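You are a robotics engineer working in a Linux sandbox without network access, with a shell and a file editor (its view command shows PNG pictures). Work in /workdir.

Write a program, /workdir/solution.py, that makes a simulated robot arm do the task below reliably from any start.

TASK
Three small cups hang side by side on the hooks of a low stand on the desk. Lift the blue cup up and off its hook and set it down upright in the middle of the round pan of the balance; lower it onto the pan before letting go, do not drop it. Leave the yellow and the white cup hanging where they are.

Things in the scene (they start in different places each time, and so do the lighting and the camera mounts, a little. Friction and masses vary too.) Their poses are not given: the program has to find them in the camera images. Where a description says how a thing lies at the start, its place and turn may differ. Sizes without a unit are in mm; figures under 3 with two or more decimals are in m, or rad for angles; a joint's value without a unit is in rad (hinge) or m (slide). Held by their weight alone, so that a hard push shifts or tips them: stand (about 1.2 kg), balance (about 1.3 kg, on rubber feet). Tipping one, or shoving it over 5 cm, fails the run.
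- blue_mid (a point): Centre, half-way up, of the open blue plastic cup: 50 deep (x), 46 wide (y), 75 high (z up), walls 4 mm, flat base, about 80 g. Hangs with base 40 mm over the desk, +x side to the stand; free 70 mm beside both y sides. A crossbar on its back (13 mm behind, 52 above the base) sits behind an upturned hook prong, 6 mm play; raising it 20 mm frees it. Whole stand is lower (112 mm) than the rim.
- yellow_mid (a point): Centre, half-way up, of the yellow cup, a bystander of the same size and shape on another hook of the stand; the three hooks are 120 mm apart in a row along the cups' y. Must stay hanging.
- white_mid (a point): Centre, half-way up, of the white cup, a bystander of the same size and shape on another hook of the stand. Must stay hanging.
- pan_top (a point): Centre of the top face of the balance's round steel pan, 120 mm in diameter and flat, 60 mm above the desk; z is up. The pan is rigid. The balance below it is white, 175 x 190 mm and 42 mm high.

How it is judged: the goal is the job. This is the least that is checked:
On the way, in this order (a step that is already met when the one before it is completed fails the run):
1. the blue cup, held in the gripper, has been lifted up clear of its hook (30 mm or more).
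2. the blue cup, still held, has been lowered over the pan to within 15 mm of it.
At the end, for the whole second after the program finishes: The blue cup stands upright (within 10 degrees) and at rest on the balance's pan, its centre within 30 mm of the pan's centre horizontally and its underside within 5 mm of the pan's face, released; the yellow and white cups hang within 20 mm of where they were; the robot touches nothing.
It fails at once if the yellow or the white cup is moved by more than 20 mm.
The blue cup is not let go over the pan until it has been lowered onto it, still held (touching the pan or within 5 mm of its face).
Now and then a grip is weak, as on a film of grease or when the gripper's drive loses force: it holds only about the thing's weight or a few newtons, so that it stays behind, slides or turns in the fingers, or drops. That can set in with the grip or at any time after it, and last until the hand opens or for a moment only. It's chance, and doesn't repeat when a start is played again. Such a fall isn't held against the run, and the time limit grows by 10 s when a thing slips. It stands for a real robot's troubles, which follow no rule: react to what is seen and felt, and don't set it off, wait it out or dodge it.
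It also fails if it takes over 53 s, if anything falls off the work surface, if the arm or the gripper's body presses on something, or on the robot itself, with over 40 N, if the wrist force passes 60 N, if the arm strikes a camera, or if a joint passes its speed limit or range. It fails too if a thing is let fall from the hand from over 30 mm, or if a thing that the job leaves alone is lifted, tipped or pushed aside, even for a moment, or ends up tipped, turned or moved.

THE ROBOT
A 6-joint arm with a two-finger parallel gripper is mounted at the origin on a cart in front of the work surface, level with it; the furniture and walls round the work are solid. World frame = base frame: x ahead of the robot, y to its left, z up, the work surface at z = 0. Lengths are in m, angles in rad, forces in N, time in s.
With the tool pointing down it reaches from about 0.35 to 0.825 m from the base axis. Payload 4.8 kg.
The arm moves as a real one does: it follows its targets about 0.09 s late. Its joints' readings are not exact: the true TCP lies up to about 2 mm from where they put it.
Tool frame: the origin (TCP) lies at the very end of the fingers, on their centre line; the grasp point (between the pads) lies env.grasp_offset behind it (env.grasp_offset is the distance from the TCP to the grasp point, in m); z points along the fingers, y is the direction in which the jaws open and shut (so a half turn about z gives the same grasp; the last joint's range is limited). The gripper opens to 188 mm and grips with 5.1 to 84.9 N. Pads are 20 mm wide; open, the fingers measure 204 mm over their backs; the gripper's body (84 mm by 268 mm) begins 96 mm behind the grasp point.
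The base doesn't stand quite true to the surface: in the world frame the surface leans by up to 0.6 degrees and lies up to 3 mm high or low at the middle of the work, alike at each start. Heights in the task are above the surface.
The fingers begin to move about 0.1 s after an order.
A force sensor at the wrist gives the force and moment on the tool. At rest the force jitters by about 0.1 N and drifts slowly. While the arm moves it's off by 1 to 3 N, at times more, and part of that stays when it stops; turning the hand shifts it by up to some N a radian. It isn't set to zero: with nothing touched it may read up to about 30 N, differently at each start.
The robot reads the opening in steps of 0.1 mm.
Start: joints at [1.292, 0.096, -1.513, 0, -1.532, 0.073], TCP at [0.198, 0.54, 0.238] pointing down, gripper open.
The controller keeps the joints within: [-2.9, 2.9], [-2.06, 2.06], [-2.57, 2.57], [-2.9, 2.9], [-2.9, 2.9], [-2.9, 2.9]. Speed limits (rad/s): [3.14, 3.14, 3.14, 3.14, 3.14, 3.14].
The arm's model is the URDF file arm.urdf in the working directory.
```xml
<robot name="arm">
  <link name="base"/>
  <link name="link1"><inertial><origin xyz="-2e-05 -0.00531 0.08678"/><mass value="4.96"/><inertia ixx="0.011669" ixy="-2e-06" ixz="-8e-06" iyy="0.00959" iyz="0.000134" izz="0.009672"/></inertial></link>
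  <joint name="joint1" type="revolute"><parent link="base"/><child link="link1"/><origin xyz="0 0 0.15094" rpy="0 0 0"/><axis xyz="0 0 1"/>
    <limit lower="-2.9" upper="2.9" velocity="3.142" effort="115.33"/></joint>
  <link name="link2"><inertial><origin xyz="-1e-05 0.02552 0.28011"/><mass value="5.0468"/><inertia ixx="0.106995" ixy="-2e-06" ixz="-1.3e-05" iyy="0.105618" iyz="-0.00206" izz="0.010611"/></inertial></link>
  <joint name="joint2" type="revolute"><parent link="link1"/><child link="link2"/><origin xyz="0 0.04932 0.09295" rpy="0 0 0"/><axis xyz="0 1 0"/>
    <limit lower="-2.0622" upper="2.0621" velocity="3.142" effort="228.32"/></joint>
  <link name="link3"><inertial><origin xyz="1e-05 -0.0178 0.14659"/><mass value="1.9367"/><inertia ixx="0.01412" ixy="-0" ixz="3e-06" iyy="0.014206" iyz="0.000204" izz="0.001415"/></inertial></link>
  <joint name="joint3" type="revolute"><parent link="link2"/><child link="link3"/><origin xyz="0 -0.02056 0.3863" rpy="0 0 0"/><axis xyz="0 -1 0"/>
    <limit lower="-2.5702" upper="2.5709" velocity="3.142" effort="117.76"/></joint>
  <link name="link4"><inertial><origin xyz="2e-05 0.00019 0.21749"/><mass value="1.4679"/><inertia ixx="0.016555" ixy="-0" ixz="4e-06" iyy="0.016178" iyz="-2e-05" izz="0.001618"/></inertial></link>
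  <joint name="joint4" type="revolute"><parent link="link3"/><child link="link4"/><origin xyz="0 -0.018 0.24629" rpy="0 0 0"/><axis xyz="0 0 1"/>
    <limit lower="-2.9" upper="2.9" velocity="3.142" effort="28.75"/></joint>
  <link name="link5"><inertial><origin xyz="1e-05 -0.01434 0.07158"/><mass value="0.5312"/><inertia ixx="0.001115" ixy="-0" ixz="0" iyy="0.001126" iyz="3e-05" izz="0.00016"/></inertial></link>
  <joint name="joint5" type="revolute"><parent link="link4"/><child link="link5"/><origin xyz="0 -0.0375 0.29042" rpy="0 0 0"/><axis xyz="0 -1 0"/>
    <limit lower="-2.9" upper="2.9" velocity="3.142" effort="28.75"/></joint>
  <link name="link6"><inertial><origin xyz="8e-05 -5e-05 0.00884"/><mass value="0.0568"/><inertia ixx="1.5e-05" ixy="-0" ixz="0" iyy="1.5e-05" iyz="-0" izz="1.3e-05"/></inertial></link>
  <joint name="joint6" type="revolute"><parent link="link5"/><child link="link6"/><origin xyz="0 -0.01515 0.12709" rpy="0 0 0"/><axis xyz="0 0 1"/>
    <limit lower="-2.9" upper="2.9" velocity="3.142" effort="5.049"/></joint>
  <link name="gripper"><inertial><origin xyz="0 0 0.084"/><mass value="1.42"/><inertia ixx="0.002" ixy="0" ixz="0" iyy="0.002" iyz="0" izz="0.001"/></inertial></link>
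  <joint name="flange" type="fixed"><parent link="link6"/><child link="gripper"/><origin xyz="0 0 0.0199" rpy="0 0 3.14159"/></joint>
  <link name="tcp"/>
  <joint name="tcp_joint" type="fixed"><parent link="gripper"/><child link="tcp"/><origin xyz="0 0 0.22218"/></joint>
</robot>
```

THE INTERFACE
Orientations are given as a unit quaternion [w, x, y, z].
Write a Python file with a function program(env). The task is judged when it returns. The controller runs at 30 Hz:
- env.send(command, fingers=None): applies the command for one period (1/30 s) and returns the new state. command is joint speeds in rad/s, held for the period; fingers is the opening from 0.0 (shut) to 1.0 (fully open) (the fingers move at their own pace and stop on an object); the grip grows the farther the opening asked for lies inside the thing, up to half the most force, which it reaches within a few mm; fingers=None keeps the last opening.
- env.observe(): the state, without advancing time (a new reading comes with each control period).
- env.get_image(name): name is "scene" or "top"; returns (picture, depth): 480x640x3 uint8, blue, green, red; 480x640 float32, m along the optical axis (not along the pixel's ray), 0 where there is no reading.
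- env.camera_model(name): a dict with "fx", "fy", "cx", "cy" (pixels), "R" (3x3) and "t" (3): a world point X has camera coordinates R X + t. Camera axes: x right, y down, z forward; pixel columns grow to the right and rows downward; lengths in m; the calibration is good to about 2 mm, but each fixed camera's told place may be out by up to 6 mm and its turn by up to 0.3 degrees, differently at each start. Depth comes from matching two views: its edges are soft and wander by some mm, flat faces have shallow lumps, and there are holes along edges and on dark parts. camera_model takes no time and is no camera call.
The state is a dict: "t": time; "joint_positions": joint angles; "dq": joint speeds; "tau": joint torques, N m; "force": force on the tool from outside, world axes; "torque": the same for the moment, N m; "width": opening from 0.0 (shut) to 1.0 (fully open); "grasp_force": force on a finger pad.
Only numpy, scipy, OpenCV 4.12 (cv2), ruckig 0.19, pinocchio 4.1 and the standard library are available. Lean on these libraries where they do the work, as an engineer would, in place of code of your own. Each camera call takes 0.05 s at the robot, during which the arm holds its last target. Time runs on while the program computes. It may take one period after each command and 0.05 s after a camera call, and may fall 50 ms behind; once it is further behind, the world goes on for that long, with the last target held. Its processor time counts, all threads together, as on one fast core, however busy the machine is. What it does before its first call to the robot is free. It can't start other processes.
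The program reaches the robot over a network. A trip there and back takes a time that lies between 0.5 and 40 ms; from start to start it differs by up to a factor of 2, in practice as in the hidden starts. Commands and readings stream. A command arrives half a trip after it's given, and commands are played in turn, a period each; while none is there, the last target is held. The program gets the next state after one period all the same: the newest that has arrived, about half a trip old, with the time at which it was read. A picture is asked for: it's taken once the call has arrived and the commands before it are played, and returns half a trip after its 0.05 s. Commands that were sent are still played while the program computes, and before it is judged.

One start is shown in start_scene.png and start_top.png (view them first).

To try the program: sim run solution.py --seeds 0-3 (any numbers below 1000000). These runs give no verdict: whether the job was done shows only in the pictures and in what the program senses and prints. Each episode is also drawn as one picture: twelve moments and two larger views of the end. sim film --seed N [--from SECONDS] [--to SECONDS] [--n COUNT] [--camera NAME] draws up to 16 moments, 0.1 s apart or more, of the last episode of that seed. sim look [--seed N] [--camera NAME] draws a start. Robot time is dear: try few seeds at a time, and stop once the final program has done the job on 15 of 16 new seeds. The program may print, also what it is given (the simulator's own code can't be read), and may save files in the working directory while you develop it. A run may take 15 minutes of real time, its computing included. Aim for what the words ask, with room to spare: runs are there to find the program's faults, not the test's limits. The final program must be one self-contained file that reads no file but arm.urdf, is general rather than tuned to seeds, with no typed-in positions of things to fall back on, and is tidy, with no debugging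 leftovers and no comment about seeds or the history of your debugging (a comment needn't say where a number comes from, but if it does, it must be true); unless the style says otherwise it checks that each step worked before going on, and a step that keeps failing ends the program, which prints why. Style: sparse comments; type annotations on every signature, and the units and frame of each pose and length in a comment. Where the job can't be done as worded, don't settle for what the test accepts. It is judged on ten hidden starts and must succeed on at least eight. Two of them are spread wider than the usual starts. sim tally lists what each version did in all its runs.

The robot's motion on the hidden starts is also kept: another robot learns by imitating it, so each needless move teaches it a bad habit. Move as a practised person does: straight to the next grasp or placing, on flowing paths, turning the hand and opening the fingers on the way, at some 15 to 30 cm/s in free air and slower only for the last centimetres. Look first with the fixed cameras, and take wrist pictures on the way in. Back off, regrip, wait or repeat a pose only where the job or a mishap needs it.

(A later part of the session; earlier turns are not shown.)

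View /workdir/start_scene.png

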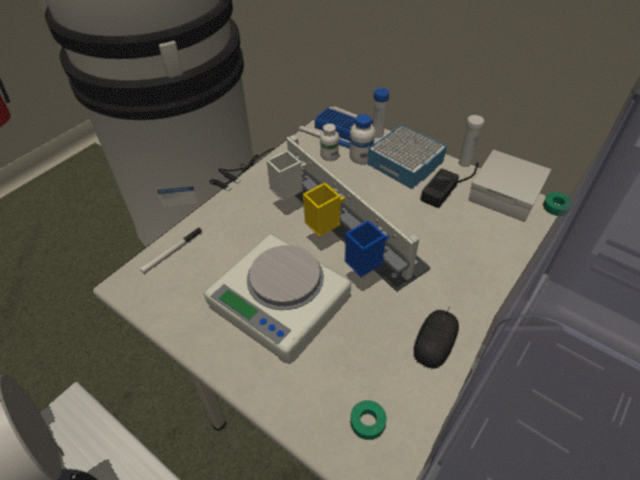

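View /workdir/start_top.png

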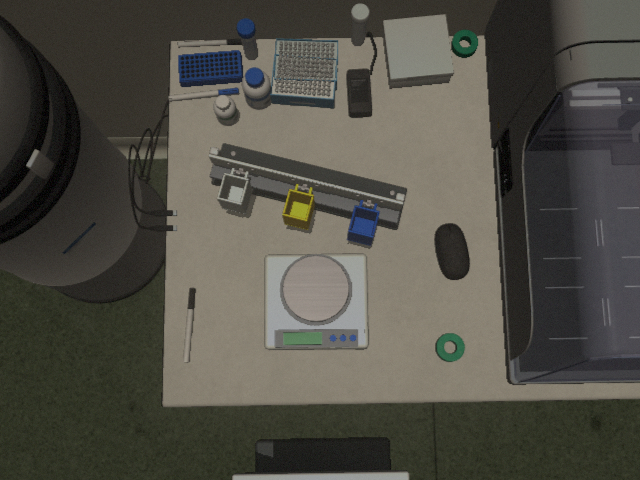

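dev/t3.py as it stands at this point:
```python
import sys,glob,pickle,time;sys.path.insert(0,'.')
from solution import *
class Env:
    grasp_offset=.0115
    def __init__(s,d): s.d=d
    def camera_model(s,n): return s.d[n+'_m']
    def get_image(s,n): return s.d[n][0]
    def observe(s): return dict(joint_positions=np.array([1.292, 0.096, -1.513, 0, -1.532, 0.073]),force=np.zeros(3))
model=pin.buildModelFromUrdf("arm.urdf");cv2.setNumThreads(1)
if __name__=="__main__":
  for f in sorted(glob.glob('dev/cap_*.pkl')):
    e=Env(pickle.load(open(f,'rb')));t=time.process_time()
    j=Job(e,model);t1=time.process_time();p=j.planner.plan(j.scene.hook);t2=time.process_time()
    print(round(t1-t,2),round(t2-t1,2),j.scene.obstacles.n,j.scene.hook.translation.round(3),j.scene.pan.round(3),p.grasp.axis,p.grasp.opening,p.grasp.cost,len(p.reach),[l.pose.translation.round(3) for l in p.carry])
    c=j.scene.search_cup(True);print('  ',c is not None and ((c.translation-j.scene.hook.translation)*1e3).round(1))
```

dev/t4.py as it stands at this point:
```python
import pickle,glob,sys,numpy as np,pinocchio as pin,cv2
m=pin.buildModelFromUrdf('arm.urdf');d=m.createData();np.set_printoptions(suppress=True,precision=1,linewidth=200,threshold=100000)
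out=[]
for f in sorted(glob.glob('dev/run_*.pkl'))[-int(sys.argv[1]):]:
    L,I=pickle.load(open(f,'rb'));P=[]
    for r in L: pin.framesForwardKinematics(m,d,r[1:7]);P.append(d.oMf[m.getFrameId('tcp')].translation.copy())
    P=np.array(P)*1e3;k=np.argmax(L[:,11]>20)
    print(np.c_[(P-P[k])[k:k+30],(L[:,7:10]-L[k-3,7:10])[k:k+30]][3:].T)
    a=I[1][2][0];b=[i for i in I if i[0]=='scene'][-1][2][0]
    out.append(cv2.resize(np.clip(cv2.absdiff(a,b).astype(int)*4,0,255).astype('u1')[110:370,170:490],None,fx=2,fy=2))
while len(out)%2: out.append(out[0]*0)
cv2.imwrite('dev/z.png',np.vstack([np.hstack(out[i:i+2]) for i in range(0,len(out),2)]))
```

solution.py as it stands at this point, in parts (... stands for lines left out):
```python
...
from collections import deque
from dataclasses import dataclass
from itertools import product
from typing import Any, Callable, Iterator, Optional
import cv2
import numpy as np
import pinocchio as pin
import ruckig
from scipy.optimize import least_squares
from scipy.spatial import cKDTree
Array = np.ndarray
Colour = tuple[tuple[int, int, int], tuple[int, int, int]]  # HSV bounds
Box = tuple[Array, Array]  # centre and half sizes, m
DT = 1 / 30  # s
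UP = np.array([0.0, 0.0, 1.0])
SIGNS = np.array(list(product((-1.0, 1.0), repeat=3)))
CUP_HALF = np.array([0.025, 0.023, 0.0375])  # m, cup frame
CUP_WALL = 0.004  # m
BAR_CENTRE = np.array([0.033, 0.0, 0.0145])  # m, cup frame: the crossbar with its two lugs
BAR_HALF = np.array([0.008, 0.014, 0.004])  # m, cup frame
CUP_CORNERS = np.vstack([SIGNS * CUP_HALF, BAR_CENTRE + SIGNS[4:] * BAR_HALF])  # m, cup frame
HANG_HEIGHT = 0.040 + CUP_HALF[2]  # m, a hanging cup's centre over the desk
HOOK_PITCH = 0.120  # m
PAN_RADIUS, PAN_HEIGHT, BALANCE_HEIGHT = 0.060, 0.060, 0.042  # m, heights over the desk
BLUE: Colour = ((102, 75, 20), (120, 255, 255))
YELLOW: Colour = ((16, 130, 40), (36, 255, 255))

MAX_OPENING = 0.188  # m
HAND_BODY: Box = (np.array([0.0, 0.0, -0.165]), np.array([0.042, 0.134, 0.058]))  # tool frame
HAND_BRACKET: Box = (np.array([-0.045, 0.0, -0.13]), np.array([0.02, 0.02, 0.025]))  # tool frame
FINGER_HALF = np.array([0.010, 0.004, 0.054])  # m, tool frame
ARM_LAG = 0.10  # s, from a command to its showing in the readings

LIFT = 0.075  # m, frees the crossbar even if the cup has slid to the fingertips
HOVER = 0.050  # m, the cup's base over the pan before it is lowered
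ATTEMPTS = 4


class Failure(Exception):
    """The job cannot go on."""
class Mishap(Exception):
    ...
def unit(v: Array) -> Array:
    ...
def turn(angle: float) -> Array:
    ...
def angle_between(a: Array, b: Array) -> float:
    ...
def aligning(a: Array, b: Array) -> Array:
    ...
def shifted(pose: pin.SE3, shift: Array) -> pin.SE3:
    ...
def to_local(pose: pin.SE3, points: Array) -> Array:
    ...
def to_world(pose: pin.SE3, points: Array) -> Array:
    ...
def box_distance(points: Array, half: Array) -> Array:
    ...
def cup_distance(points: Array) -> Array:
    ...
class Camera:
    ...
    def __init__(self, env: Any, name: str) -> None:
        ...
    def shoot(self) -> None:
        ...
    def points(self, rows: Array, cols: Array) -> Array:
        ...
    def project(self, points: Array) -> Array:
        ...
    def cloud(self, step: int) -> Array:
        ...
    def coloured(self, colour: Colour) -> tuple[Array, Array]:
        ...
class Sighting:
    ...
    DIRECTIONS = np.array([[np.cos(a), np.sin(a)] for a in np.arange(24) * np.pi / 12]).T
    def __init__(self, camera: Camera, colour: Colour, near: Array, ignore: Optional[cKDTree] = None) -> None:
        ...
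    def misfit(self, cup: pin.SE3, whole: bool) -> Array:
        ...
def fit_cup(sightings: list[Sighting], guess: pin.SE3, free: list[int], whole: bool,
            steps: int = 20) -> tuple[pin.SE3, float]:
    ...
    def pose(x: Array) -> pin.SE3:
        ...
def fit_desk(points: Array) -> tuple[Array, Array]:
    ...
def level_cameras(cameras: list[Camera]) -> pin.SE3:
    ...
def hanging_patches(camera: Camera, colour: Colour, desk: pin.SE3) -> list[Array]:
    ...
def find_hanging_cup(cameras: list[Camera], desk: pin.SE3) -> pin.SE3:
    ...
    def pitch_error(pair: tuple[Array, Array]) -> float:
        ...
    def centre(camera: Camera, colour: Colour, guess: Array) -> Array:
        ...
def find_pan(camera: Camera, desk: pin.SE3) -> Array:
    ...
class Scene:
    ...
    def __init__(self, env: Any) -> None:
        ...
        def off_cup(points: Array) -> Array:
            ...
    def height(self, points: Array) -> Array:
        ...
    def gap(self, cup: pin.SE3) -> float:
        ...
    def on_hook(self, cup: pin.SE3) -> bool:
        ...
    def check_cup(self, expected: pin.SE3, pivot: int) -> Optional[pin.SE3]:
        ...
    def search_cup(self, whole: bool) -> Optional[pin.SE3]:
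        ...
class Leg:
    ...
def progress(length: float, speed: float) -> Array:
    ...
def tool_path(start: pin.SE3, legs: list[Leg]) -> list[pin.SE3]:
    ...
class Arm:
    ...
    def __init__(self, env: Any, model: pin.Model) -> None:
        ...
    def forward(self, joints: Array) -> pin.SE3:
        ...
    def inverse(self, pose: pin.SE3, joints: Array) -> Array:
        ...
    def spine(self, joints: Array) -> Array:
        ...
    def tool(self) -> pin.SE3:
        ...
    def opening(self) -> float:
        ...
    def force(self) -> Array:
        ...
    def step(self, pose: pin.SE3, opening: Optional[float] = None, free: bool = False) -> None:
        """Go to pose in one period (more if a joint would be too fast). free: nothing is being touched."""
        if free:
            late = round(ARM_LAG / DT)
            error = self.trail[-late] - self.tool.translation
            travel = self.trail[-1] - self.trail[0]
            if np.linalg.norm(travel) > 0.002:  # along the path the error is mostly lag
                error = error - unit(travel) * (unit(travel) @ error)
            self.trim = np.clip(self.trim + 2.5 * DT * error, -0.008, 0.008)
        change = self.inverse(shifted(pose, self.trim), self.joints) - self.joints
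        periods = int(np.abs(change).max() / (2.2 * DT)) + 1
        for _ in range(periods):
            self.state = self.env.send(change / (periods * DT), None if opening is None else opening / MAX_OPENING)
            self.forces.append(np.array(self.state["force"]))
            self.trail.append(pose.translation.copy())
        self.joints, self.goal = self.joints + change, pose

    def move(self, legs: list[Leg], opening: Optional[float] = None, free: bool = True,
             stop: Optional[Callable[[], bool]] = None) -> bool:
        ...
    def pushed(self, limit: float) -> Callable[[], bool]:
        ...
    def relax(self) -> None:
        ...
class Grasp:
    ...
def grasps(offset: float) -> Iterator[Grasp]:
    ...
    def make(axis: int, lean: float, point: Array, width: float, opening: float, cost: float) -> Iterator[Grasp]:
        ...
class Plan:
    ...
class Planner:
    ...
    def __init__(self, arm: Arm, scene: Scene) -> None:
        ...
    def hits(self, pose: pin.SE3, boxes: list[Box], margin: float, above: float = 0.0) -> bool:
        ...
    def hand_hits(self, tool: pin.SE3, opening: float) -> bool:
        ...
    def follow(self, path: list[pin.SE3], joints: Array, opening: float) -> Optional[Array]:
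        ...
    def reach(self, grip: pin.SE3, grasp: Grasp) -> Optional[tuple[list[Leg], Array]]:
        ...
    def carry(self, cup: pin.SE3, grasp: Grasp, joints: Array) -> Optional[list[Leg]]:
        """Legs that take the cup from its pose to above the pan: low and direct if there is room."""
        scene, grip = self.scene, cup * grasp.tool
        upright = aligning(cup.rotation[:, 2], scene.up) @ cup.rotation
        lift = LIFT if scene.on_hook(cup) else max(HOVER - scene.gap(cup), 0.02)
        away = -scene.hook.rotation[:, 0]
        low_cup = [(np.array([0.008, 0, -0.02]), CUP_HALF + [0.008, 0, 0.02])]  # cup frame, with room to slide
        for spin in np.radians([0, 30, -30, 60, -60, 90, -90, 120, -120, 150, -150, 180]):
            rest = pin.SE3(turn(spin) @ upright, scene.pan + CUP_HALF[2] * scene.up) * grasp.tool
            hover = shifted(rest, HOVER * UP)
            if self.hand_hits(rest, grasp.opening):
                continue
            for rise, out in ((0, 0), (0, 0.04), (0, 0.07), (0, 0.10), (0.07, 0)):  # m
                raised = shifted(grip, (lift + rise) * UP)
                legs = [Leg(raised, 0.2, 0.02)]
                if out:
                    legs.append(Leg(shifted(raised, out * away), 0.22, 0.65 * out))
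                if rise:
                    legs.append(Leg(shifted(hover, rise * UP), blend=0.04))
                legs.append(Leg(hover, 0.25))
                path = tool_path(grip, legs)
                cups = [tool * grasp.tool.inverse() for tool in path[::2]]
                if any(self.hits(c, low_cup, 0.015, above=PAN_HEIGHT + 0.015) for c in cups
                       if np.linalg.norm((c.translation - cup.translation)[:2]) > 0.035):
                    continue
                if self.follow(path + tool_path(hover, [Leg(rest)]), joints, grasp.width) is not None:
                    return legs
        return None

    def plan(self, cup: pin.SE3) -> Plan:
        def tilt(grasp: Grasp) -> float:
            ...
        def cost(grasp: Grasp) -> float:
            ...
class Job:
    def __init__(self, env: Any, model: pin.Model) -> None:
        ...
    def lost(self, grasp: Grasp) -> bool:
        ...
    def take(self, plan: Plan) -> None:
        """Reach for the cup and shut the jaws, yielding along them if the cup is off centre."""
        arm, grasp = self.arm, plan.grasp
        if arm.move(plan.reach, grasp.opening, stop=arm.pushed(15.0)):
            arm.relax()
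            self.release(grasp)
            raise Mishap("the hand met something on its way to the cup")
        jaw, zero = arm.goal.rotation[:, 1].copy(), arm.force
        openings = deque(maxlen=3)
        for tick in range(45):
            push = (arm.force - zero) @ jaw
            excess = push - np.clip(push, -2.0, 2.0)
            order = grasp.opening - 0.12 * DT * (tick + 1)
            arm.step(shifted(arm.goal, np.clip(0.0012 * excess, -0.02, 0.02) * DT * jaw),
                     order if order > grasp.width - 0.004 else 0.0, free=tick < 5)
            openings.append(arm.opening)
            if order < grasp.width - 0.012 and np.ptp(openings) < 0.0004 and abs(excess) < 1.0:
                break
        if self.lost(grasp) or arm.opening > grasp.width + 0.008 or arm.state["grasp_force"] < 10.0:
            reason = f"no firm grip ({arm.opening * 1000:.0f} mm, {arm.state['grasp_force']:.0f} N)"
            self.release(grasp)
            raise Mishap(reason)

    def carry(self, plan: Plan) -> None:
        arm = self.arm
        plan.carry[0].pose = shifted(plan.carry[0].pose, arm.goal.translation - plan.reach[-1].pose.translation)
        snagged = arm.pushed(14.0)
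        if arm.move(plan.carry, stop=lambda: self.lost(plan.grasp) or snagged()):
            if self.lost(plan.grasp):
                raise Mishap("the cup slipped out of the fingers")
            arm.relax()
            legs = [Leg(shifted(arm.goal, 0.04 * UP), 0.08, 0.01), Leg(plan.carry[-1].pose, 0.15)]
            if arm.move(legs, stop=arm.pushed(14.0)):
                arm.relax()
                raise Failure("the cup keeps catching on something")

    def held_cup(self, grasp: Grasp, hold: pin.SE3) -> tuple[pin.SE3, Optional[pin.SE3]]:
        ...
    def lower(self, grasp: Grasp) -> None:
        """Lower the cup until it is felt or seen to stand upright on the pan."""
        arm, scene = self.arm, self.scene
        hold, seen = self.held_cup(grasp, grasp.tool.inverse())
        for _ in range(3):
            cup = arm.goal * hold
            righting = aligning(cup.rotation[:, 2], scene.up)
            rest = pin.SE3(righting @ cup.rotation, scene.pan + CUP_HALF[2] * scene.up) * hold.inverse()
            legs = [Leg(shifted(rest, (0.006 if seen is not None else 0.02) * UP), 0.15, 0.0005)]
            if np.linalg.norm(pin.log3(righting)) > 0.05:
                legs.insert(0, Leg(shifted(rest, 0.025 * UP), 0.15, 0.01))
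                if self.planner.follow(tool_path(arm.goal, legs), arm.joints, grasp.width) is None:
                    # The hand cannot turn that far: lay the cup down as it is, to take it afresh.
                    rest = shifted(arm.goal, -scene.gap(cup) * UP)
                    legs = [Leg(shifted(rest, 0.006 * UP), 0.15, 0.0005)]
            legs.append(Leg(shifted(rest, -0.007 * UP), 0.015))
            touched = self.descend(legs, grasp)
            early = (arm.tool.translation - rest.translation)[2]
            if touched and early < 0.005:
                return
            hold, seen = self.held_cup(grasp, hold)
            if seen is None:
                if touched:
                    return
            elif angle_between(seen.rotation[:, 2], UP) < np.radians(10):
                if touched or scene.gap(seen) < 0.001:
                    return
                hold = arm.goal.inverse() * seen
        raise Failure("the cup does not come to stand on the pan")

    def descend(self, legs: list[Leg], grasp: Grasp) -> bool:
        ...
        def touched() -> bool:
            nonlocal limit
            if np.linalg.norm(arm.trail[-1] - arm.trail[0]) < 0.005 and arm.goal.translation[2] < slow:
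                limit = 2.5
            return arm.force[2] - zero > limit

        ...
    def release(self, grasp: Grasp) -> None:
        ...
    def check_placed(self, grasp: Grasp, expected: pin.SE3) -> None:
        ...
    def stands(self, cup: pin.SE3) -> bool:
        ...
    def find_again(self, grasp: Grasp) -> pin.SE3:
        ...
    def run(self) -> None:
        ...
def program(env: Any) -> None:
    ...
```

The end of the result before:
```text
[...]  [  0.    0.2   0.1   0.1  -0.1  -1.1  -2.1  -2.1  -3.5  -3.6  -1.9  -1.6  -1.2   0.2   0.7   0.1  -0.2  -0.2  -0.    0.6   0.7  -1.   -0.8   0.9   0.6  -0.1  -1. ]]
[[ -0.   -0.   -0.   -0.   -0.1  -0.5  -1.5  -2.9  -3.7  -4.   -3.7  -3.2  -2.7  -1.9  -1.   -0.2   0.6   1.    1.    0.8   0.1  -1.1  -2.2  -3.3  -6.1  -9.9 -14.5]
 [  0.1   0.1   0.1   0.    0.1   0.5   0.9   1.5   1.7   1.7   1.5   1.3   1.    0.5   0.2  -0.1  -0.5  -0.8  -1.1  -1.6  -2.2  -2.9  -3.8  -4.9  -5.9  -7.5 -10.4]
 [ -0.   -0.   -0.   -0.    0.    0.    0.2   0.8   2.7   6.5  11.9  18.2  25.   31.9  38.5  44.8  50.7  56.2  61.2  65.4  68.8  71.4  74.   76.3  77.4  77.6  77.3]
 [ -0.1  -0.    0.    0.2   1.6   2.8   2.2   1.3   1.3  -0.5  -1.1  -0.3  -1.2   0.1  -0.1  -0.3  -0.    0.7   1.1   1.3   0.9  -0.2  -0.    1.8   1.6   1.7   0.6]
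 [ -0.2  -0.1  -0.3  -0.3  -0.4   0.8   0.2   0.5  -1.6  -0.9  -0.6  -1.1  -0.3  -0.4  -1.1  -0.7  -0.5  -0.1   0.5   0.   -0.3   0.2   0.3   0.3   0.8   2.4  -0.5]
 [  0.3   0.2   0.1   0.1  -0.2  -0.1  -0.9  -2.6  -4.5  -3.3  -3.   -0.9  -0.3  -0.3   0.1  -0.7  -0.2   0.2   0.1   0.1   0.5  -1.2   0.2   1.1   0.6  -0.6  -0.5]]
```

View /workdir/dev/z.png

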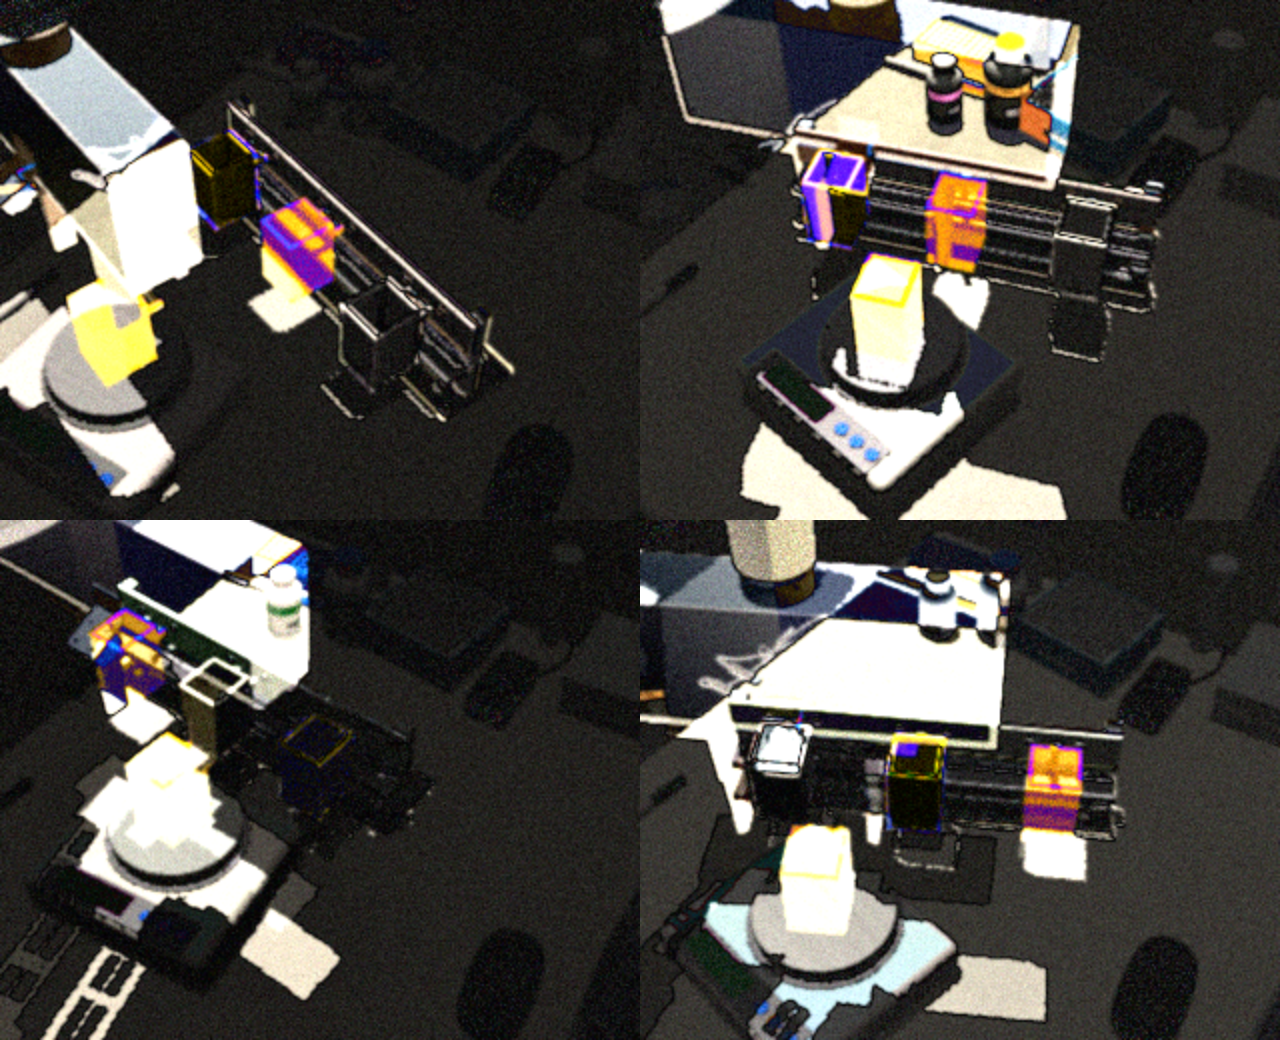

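```bash
cd /workdir; cat > dev/t5.py <<'E'
import pickle,glob,sys,numpy as np,cv2
rows=[]
for f in sorted(glob.glob('dev/run_*.pkl'))[-int(sys.argv[1]):][:2]:
    L,I=pickle.load(open(f,'rb'));t=L[:,0];q=L[:,1:7];v=L[:,12:18];T=q[0]+np.cumsum(v,0)/30
    for j in (0,1,2,4):
        im=np.full((170,1750,3),255,'u1');sx=1700/t[-1]
        def pl(y,c): cv2.polylines(im,[np.c_[t*sx,85-y].astype(np.int32)],False,c)
        for k in(-10,-5,0,5,10): cv2.line(im,(0,85-k*6),(1750,85-k*6),(220,220,220))
        e=np.interp(t-.1,t,T[:,j])-q[:,j]
        pl(e*6000,(0,0,255));pl(v[:,j]*120,(255,0,0));cv2.putText(im,f'j{j+1}',(5,20),0,.6,0);rows.append(im)
cv2.imwrite('dev/z.png',np.vstack(rows))
E
python3 dev/t5.py 4
```

View /workdir/dev/z.png

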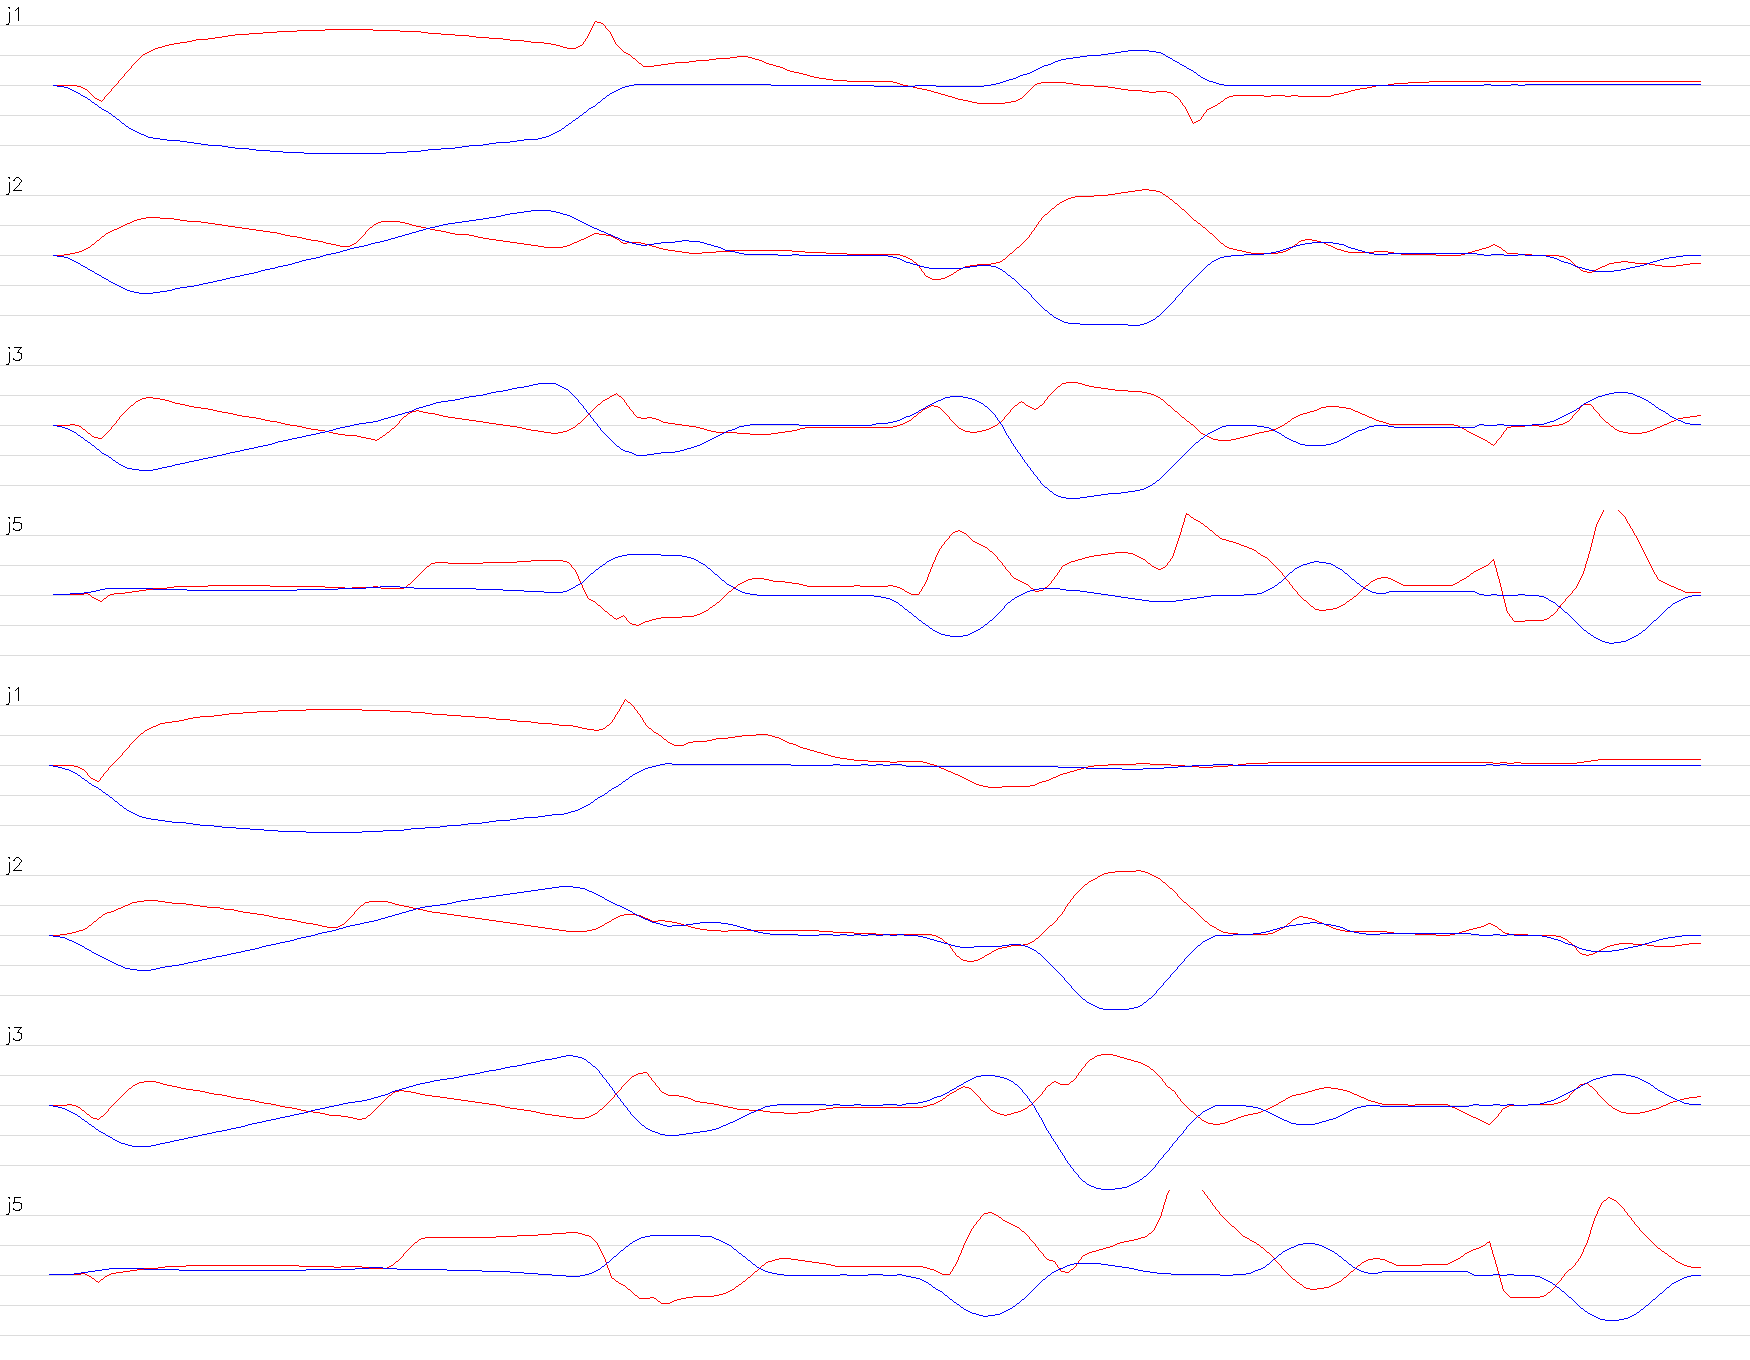

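```bash
cd /workdir; python3 - <<'E'
s=open('solution.py').read()
s=s.replace("""                raised = shifted(grip, (lift + rise) * UP)
                legs = [Leg(raised, 0.2, 0.02)]
""","""                raised = shifted(grip, (lift + rise) * UP)
                legs = unhook + [Leg(raised, 0.2, 0.025)]
""")
s=s.replace("""        away = -scene.hook.rotation[:, 0]
""","""        away = -scene.hook.rotation[:, 0]
        # Easing the crossbar into its play keeps it from dragging on the prong.
        unhook = [Leg(shifted(grip, 0.008 * UP - 0.002 * away), 0.04, 0.004)] if scene.on_hook(cup) else []
""")
s=s.replace("LIFT = 0.075 ","LIFT = 0.080 ")
s=s.replace("""        plan.carry[0].pose = shifted(plan.carry[0].pose, arm.goal.translation - plan.reach[-1].pose.translation)
""","""        yielded = arm.goal.translation - plan.reach[-1].pose.translation  # m, world
        for leg in plan.carry[:-1]:
            leg.pose = shifted(leg.pose, yielded)
""")
s=s.replace("self.trim + 2.5 * DT","self.trim + 1.5 * DT").replace("free=tick < 5","free=order > grasp.width + 0.012")
s=s.replace("(0.006 if seen is not None else 0.02) * UP), 0.15, 0.0005)","(0.004 if seen is not None else 0.02) * UP), 0.15, 0.0005)").replace("-0.007 * UP), 0.015)","-0.007 * UP), 0.01)").replace("< 0.005 and arm.goal","< 0.004 and arm.goal").replace("limit = 2.5","limit = 2.0")
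open('solution.py','w').write(s)
E
cat > dev/fault.py <<'E'

_s={}
def FAULT(f):
    st=ENV.observe()
    if st['grasp_force']>20 and 't' not in _s: _s['t']=st['t']
    if 't' in _s and DELAY<st['t']-_s['t']<DELAY+DUR: return WIDTH/188
    return f
E
mk(){ (cat solution.py dev/tail.py dev/fault.py; echo "DELAY,DUR,WIDTH=$1") > dev/f.py; }
mk "1.55,.25,50"; sim run dev/f.py --seeds 102-104; python3 dev/t4.py 3
```

```text
seed 102: ran (17.38 s, 0.52 s of it while the program computed)
  peaks (forces smoothed over 0.04 s; joint_speed as a share of its limit): {'wrist_N': 6.09, 'joint_speed': 0.23}
  printed:
      [0.20] plan (([0.6335, 0.0174, 0.0769], [0.0, 0.0, 19.0]), 1, np.float64(0.046), np.float64(0.0), 2, 3)
      [4.27] take ('trim', [-0.1, 4.0, -2.2], 'err', [-0.2, 2.0, -1.6], 45.7, 42.4)
      [6.03] check_cup ([-2.4, 2.1, -50.2], [0.0, 0.5, -0.0], 'gap', -0.4, 'off', [-3.0, 1.2])
    the cup has shifted in the fingers
    attempt 1: the cup slipped out of the fingers
      [7.48] search_cup None
      [10.08] search_cup ([0.4946, -0.0062, 0.0997], [-0.0, -3.0, 23.0])
      [10.08] plan (([0.4946, -0.0062, 0.0997], [-0.0, -3.0, 23.0]), 1, np.float64(0.046), np.float64(0.0), 2, 2)
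      [13.15] take ('trim', [1.3, 5.3, -1.4], 'err', [0.8, 3.4, -1.1], 45.8, 42.3)
      [14.00] check_cup ([-1.6, 1.3, 1.6], [0.0, -0.6, 0.0], 'gap', 51.4, 'off', [-1.8, 0.5])
      [14.93] descend (True, np.float64(2.1))
      [16.08] check_cup ([-0.1, 1.0, -2.3], [0.0, -0.8, 0.0], 'gap', -1.6, 'off', [-0.3, 0.7])
    done: the blue cup stands on the pan
seed 103: ran (11.77 s, 0.62 s of it while the program computed)
  peaks (forces smoothed over 0.04 s; joint_speed as a share of its limit): {'wrist_N': 4.93, 'joint_speed': 0.23}
  printed:
      [0.20] plan (([0.6294, -0.095, 0.0739], [0.0, 0.0, 30.0]), 1, np.float64(0.046), np.float64(0.0), 2, 4)
      [4.57] take ('trim', [0.6, 4.0, -2.2], 'err', [0.0, 1.8, -1.7], 45.7, 42.4)
    attempt 1: the cup slipped out of the fingers
      [7.92] search_cup ([0.5992, -0.0975, 0.0219], [93.0, 1.0, 60.0])
      [10.47] search_cup ([0.5994, -0.0974, 0.0215], [87.0, -1.0, 59.0])
    stopped: the hand has no clear way to take the cup as it lies and stand it on the pan
seed 104: ran (13.87 s, 0.38 s of it while the program computed)
  peaks (forces smoothed over 0.04 s; joint_speed as a share of its limit): {'wrist_N': 8.33, 'joint_speed': 0.33}
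  printed:
      [0.20] plan (([0.5951, 0.0166, 0.0711], [-0.0, 0.0, -18.0]), 1, np.float64(0.046), np.float64(0.0), 2, 3)
      [4.20] take ('trim', [-0.2, 3.6, -2.1], 'err', [-0.4, 1.5, -1.6], 45.7, 42.4)
      [6.26] check_cup ([0.2, -0.6, -51.1], [0.0, 2.0, -0.0], 'gap', -2.0, 'off', [-0.1, -0.7])
    the cup has shifted in the fingers
    attempt 1: the cup slipped out of the fingers
      [7.46] search_cup ([0.4156, 0.0646, 0.093], [3.0, -0.0, -2.0])
      [7.46] plan (([0.4156, 0.0646, 0.093], [3.0, -0.0, -2.0]), 1, np.float64(0.046), np.float64(0.0), 2, 2)
      [9.43] take ('trim', [-0.1, 3.0, -1.7], 'err', [0.1, 1.1, -1.3], 47.1, 41.5)
      [10.39] check_cup ([0.6, 4.1, -0.8], [0.0, 3.1, -0.0], 'gap', 47.9, 'off', [1.0, 4.1])
      [11.43] descend (True, np.float64(0.5))
      [12.57] check_cup ([0.9, -0.2, -2.0], [0.0, -0.9, -0.0], 'gap', -2.3, 'off', [1.1, -0.2])
    done: the blue cup stands on the pan
seed 102 drawn, picture: /workdir/pics/film_14_102.png
seed 103 drawn, picture: /workdir/pics/film_14_103.png
seed 104 drawn, picture: /workdir/pics/film_14_104.png
3 run
[[-0.  -0.  -0.  -0.  -0.  -0.2 -0.7 -1.4 -1.8 -1.8 -1.8 -1.8 -1.7 -1.7 -1.5 -1.4 -1.1 -0.5  0.3  1.   1.5  1.8  2.   2.1  1.8  0.8 -0.7]
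 [ 0.1  0.1  0.1  0.1  0.1  0.2  0.6  1.   1.4  1.6  1.8  1.9  1.8  1.7  1.7  1.6  1.6  1.6  1.5  1.3  1.1  0.9  0.6  0.3 -0.2 -0.7 -1.3]
 [-0.  -0.  -0.  -0.  -0.   0.   0.1  0.4  1.2  2.4  3.7  5.   6.4  8.6 11.9 16.5 22.  28.1 34.6 41.3 47.7 53.8 59.6 64.8 69.4 73.1 76. ]
 [ 0.   0.1 -0.   0.1  0.7  1.7  2.   1.   0.7 -0.1 -0.7 -0.3  0.  -0.5 -0.6 -0.6 -0.8  0.2  0.7  0.1  0.1  0.7 -0.6 -0.7  0.9  1.4  0.4]
 [-0.1  0.2 -0.   0.1 -0.2  0.1  0.3  0.2  0.4 -0.3 -0.3 -0.2 -0.4 -0.4 -1.  -0.7 -0.5 -0.5 -0.1  0.5  0.6  0.   0.7  0.1  0.6  0.5  0.2]
 [ 0.4  0.4  0.4  0.4  0.1 -0.1 -0.6 -1.7 -1.8 -1.3 -1.2 -1.3 -2.  -2.4 -2.5 -1.9 -2.1 -0.8 -1.1 -0.8 -0.4  0.1  0.7  0.4  0.4  0.7 -1.2]]
[[ 0.  -0.  -0.  -0.  -0.  -0.1 -0.3 -0.7 -1.  -1.  -1.  -0.9 -1.  -1.  -1.  -0.9 -0.7 -0.3  0.2  0.7  0.9  1.   1.   0.9  0.6 -0.2 -1.6]
 [ 0.   0.   0.   0.   0.  -0.  -0.1 -0.2 -0.2 -0.1  0.   0.1  0.2  0.1  0.1  0.2  0.  -0.2 -0.3 -0.5 -0.5 -0.6 -0.7 -0.7 -0.7 -0.8 -0.9]
 [-0.  -0.  -0.  -0.  -0.   0.   0.2  0.7  1.7  2.9  4.1  5.3  6.6  8.7 12.  16.5 21.8 27.8 34.3 40.8 47.2 53.3 59.  64.2 68.7 72.5 75.4]
 [ 0.1  0.  -0.  -0.   0.5  2.2  3.2  2.8  1.5  1.4  0.8  1.   1.3  1.4  0.5 -0.2 -1.   0.1 -0.9 -0.6 -0.5 -0.1  0.3  0.2  1.1  1.6 -0.1]
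 [-0.4 -0.5 -0.4 -0.4 -0.5 -0.5 -1.  -1.4 -1.2 -0.2 -0.7 -0.2 -0.1 -0.1 -0.1  1.   0.4 -0.3 -0.2 -0.4 -0.1  0.5 -0.2 -0.4 -0.4 -0.7 -0.5]
 [ 0.2  0.2  0.3  0.3 -0.1 -0.6 -1.9 -2.  -1.7 -1.  -0.9 -1.3 -2.  -3.2 -3.  -2.3 -1.1 -0.4 -0.3 -0.7 -0.4 -0.4 -0.2 -0.1  0.2  0.5 -1.3]]
[[-0.  -0.  -0.  -0.  -0.  -0.1 -0.3 -0.7 -1.  -1.  -1.  -1.1 -1.1 -1.2 -1.1 -1.1 -0.8 -0.3  0.2  0.7  0.9  1.   1.   0.9  0.5 -0.4 -1.8]
 [ 0.1  0.1  0.1  0.1  0.1  0.1  0.2  0.4  0.5  0.7  0.9  1.   1.   1.   1.   1.   1.   1.   0.9  0.7  0.5  0.3  0.1 -0.2 -0.5 -1.  -1.5]
 [-0.  -0.  -0.  -0.  -0.   0.   0.2  0.7  1.8  3.1  4.3  5.5  6.8  8.6 11.6 16.  21.4 27.4 34.  40.7 47.1 53.2 59.  64.2 68.8 72.5 75.5]
 [ 0.1  0.1  0.3  0.2  0.6  2.1  3.3  2.6  1.1  0.7  0.5  0.4  0.4  1.2  1.1  0.5  0.6  0.3  0.4  0.8  1.3  0.2 -0.3 -0.3  0.4  0.7  0.1]
 [ 0.1  0.2  0.1  0.1 -0.   0.3  0.4  0.9  1.1  0.5  0.1  0.3  0.2  0.1  0.3  0.   0.3  1.1  0.6  0.1  0.6  0.   0.3  0.5  0.5  0.7  0.6]
 [ 0.3  0.3  0.3  0.3 -0.  -0.3 -1.6 -1.9 -1.2 -1.2 -0.7 -1.3 -1.8 -3.  -3.5 -2.9 -2.7 -0.9 -0.3 -0.6  0.  -0.3 -0.  -0.2  0.4  1.3 -1. ]]
```

View /workdir/pics/film_14_103.png

View /workdir/dev/z.png

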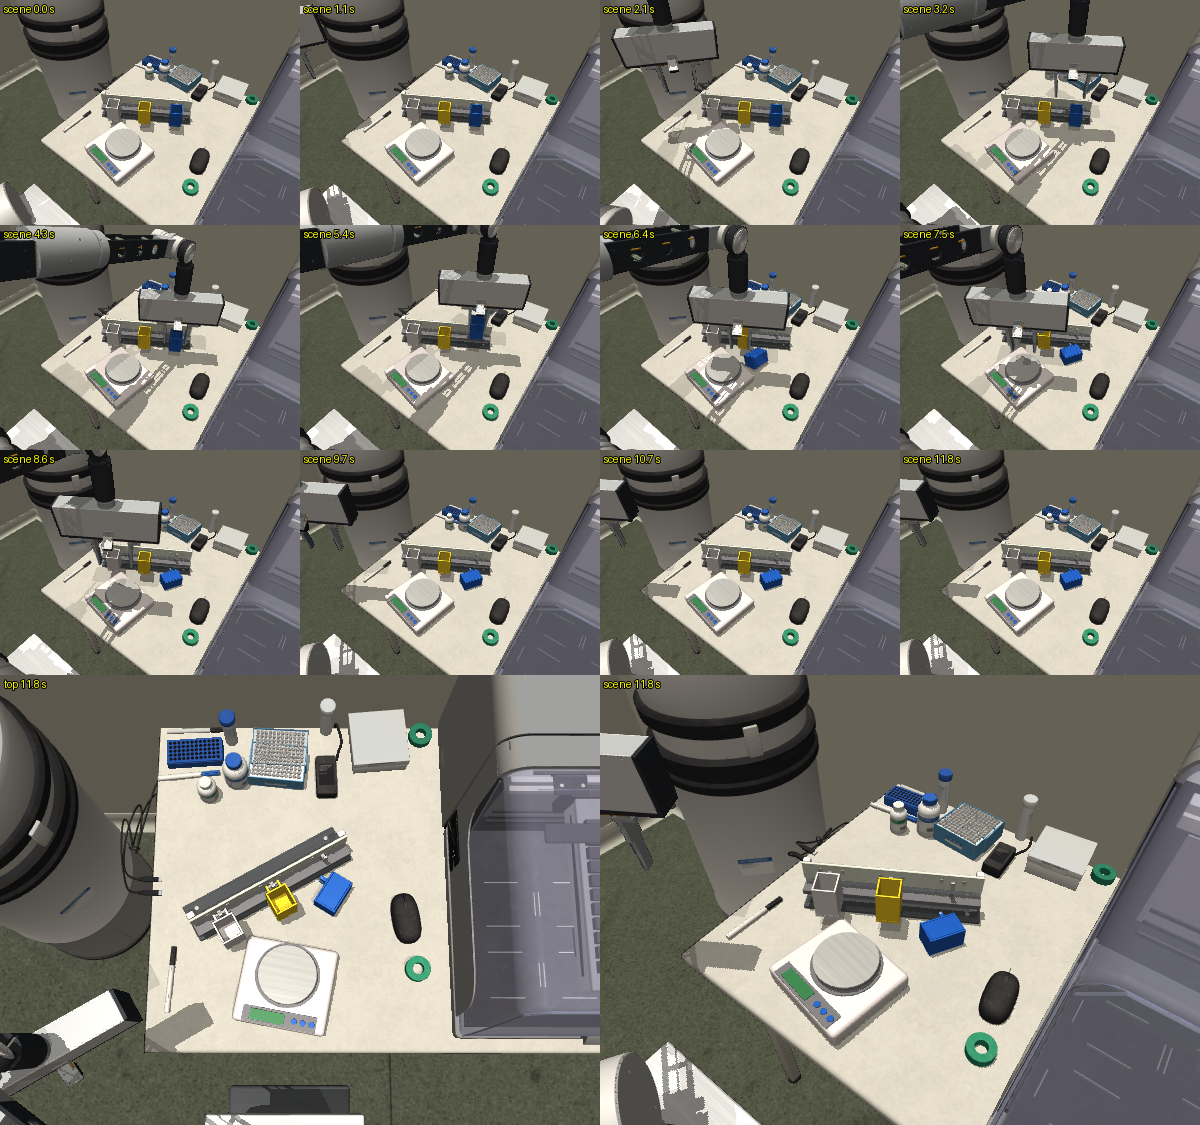

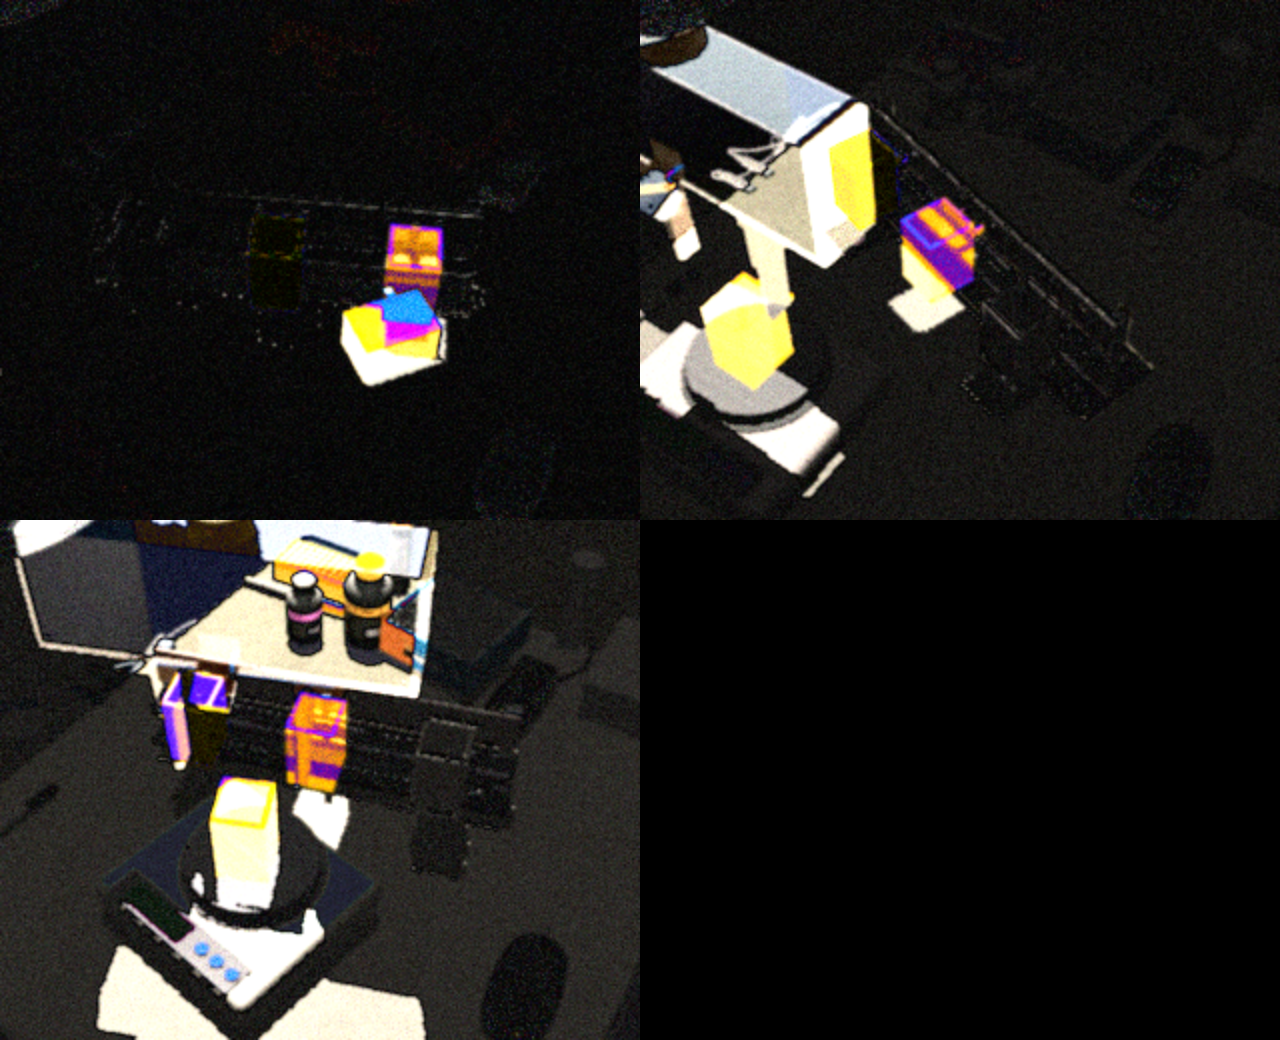

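```bash
cd /workdir; cat > dev/t6.py <<'E'
import sys,glob,pickle,time,collections;sys.path.insert(0,'.');sys.path.insert(0,'dev')
from t3 import *
def envs(n):
    for f in sorted(glob.glob('dev/run_*.pkl'))[-n:]:
        L,I=pickle.load(open(f,'rb'));yield Env({'top':[I[0][2]],'top_m':I[0][3],'scene':[I[1][2]],'scene_m':I[1][3]})
def lying(s,rng):
    while True:
        k=rng.integers(5);tip,h=[((1,0,0),.023),((-1,0,0),.023),((0,-1,0),.025),((0,1.17,0),.033),((0,0,0),.0375)][k]
        a=rng.uniform();p=a*s.hook.translation+(1-a)*s.pan+rng.normal(0,.04,3)
        P=s.obstacles.data;near=P[np.linalg.norm(P[:,:2]-p[:2],axis=1)<.035];z=s.height(near).max() if len(near)>3 else 0
        if z>.07 or (z>0 and (len(near)<20 or np.ptp(s.height(near))>.015)): continue
        z=0 if z==0 else (.06 if z>.055 else .042)
        p[2]+=z+h-s.height(p)
        c=pin.SE3(turn(rng.uniform(0,7))@pin.exp3(np.pi/2*np.array(tip,float)),p)
        if (box_distance(to_local(c,P[s.height(P)>z+.01]),CUP_HALF)<.002).sum()<2: return k,z,c
if __name__=="__main__":
  rng=np.random.default_rng(0);R=collections.defaultdict(list);T=[]
  for e in list(envs(7))[:4]:
    j=Job(e,model);a=j.arm
    g=pin.SE3(j.scene.hook.rotation@np.diag([1.,-1,-1]),np.array([.3,.37,.22]))
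    for p in tool_path(a.goal,[Leg(g)]): a.joints=a.inverse(p,a.joints)
    a.goal=g
    for i in range(25):
        k,z,c=lying(j.scene,rng);t=time.process_time()
        try: p=j.planner.plan(c);r='direct' if getattr(p,'final',True) else 'via'
        except Failure:
            gs=[g for g in j.planner.grasps if angle_between(c.rotation@g.tool.rotation[:,2],-UP)<np.radians(55)]
            gs=[g for g in gs if not j.planner.hand_hits(c*g.tool,g.opening)]
            r='nogrip' if not gs else 'noreach' if not any(j.planner.reach(c*g.tool,g) for g in gs) else 'nocarry'
        R[k].append(r);T.append(time.process_time()-t)
  for k in sorted(R): print(k,collections.Counter(R[k]))
  print(np.percentile(T,[50,90,100]))
E
OMP_NUM_THREADS=1 python3 dev/t6.py
```

```text
0 Counter({'nogrip': 12, 'direct': 7})
1 Counter({'nogrip': 9, 'direct': 7, 'nocarry': 3})
2 Counter({'direct': 10, 'nogrip': 7})
3 Counter({'nogrip': 10, 'direct': 2, 'noreach': 2})
4 Counter({'direct': 31})
[0.02611084 0.10892471 0.91559966]
```

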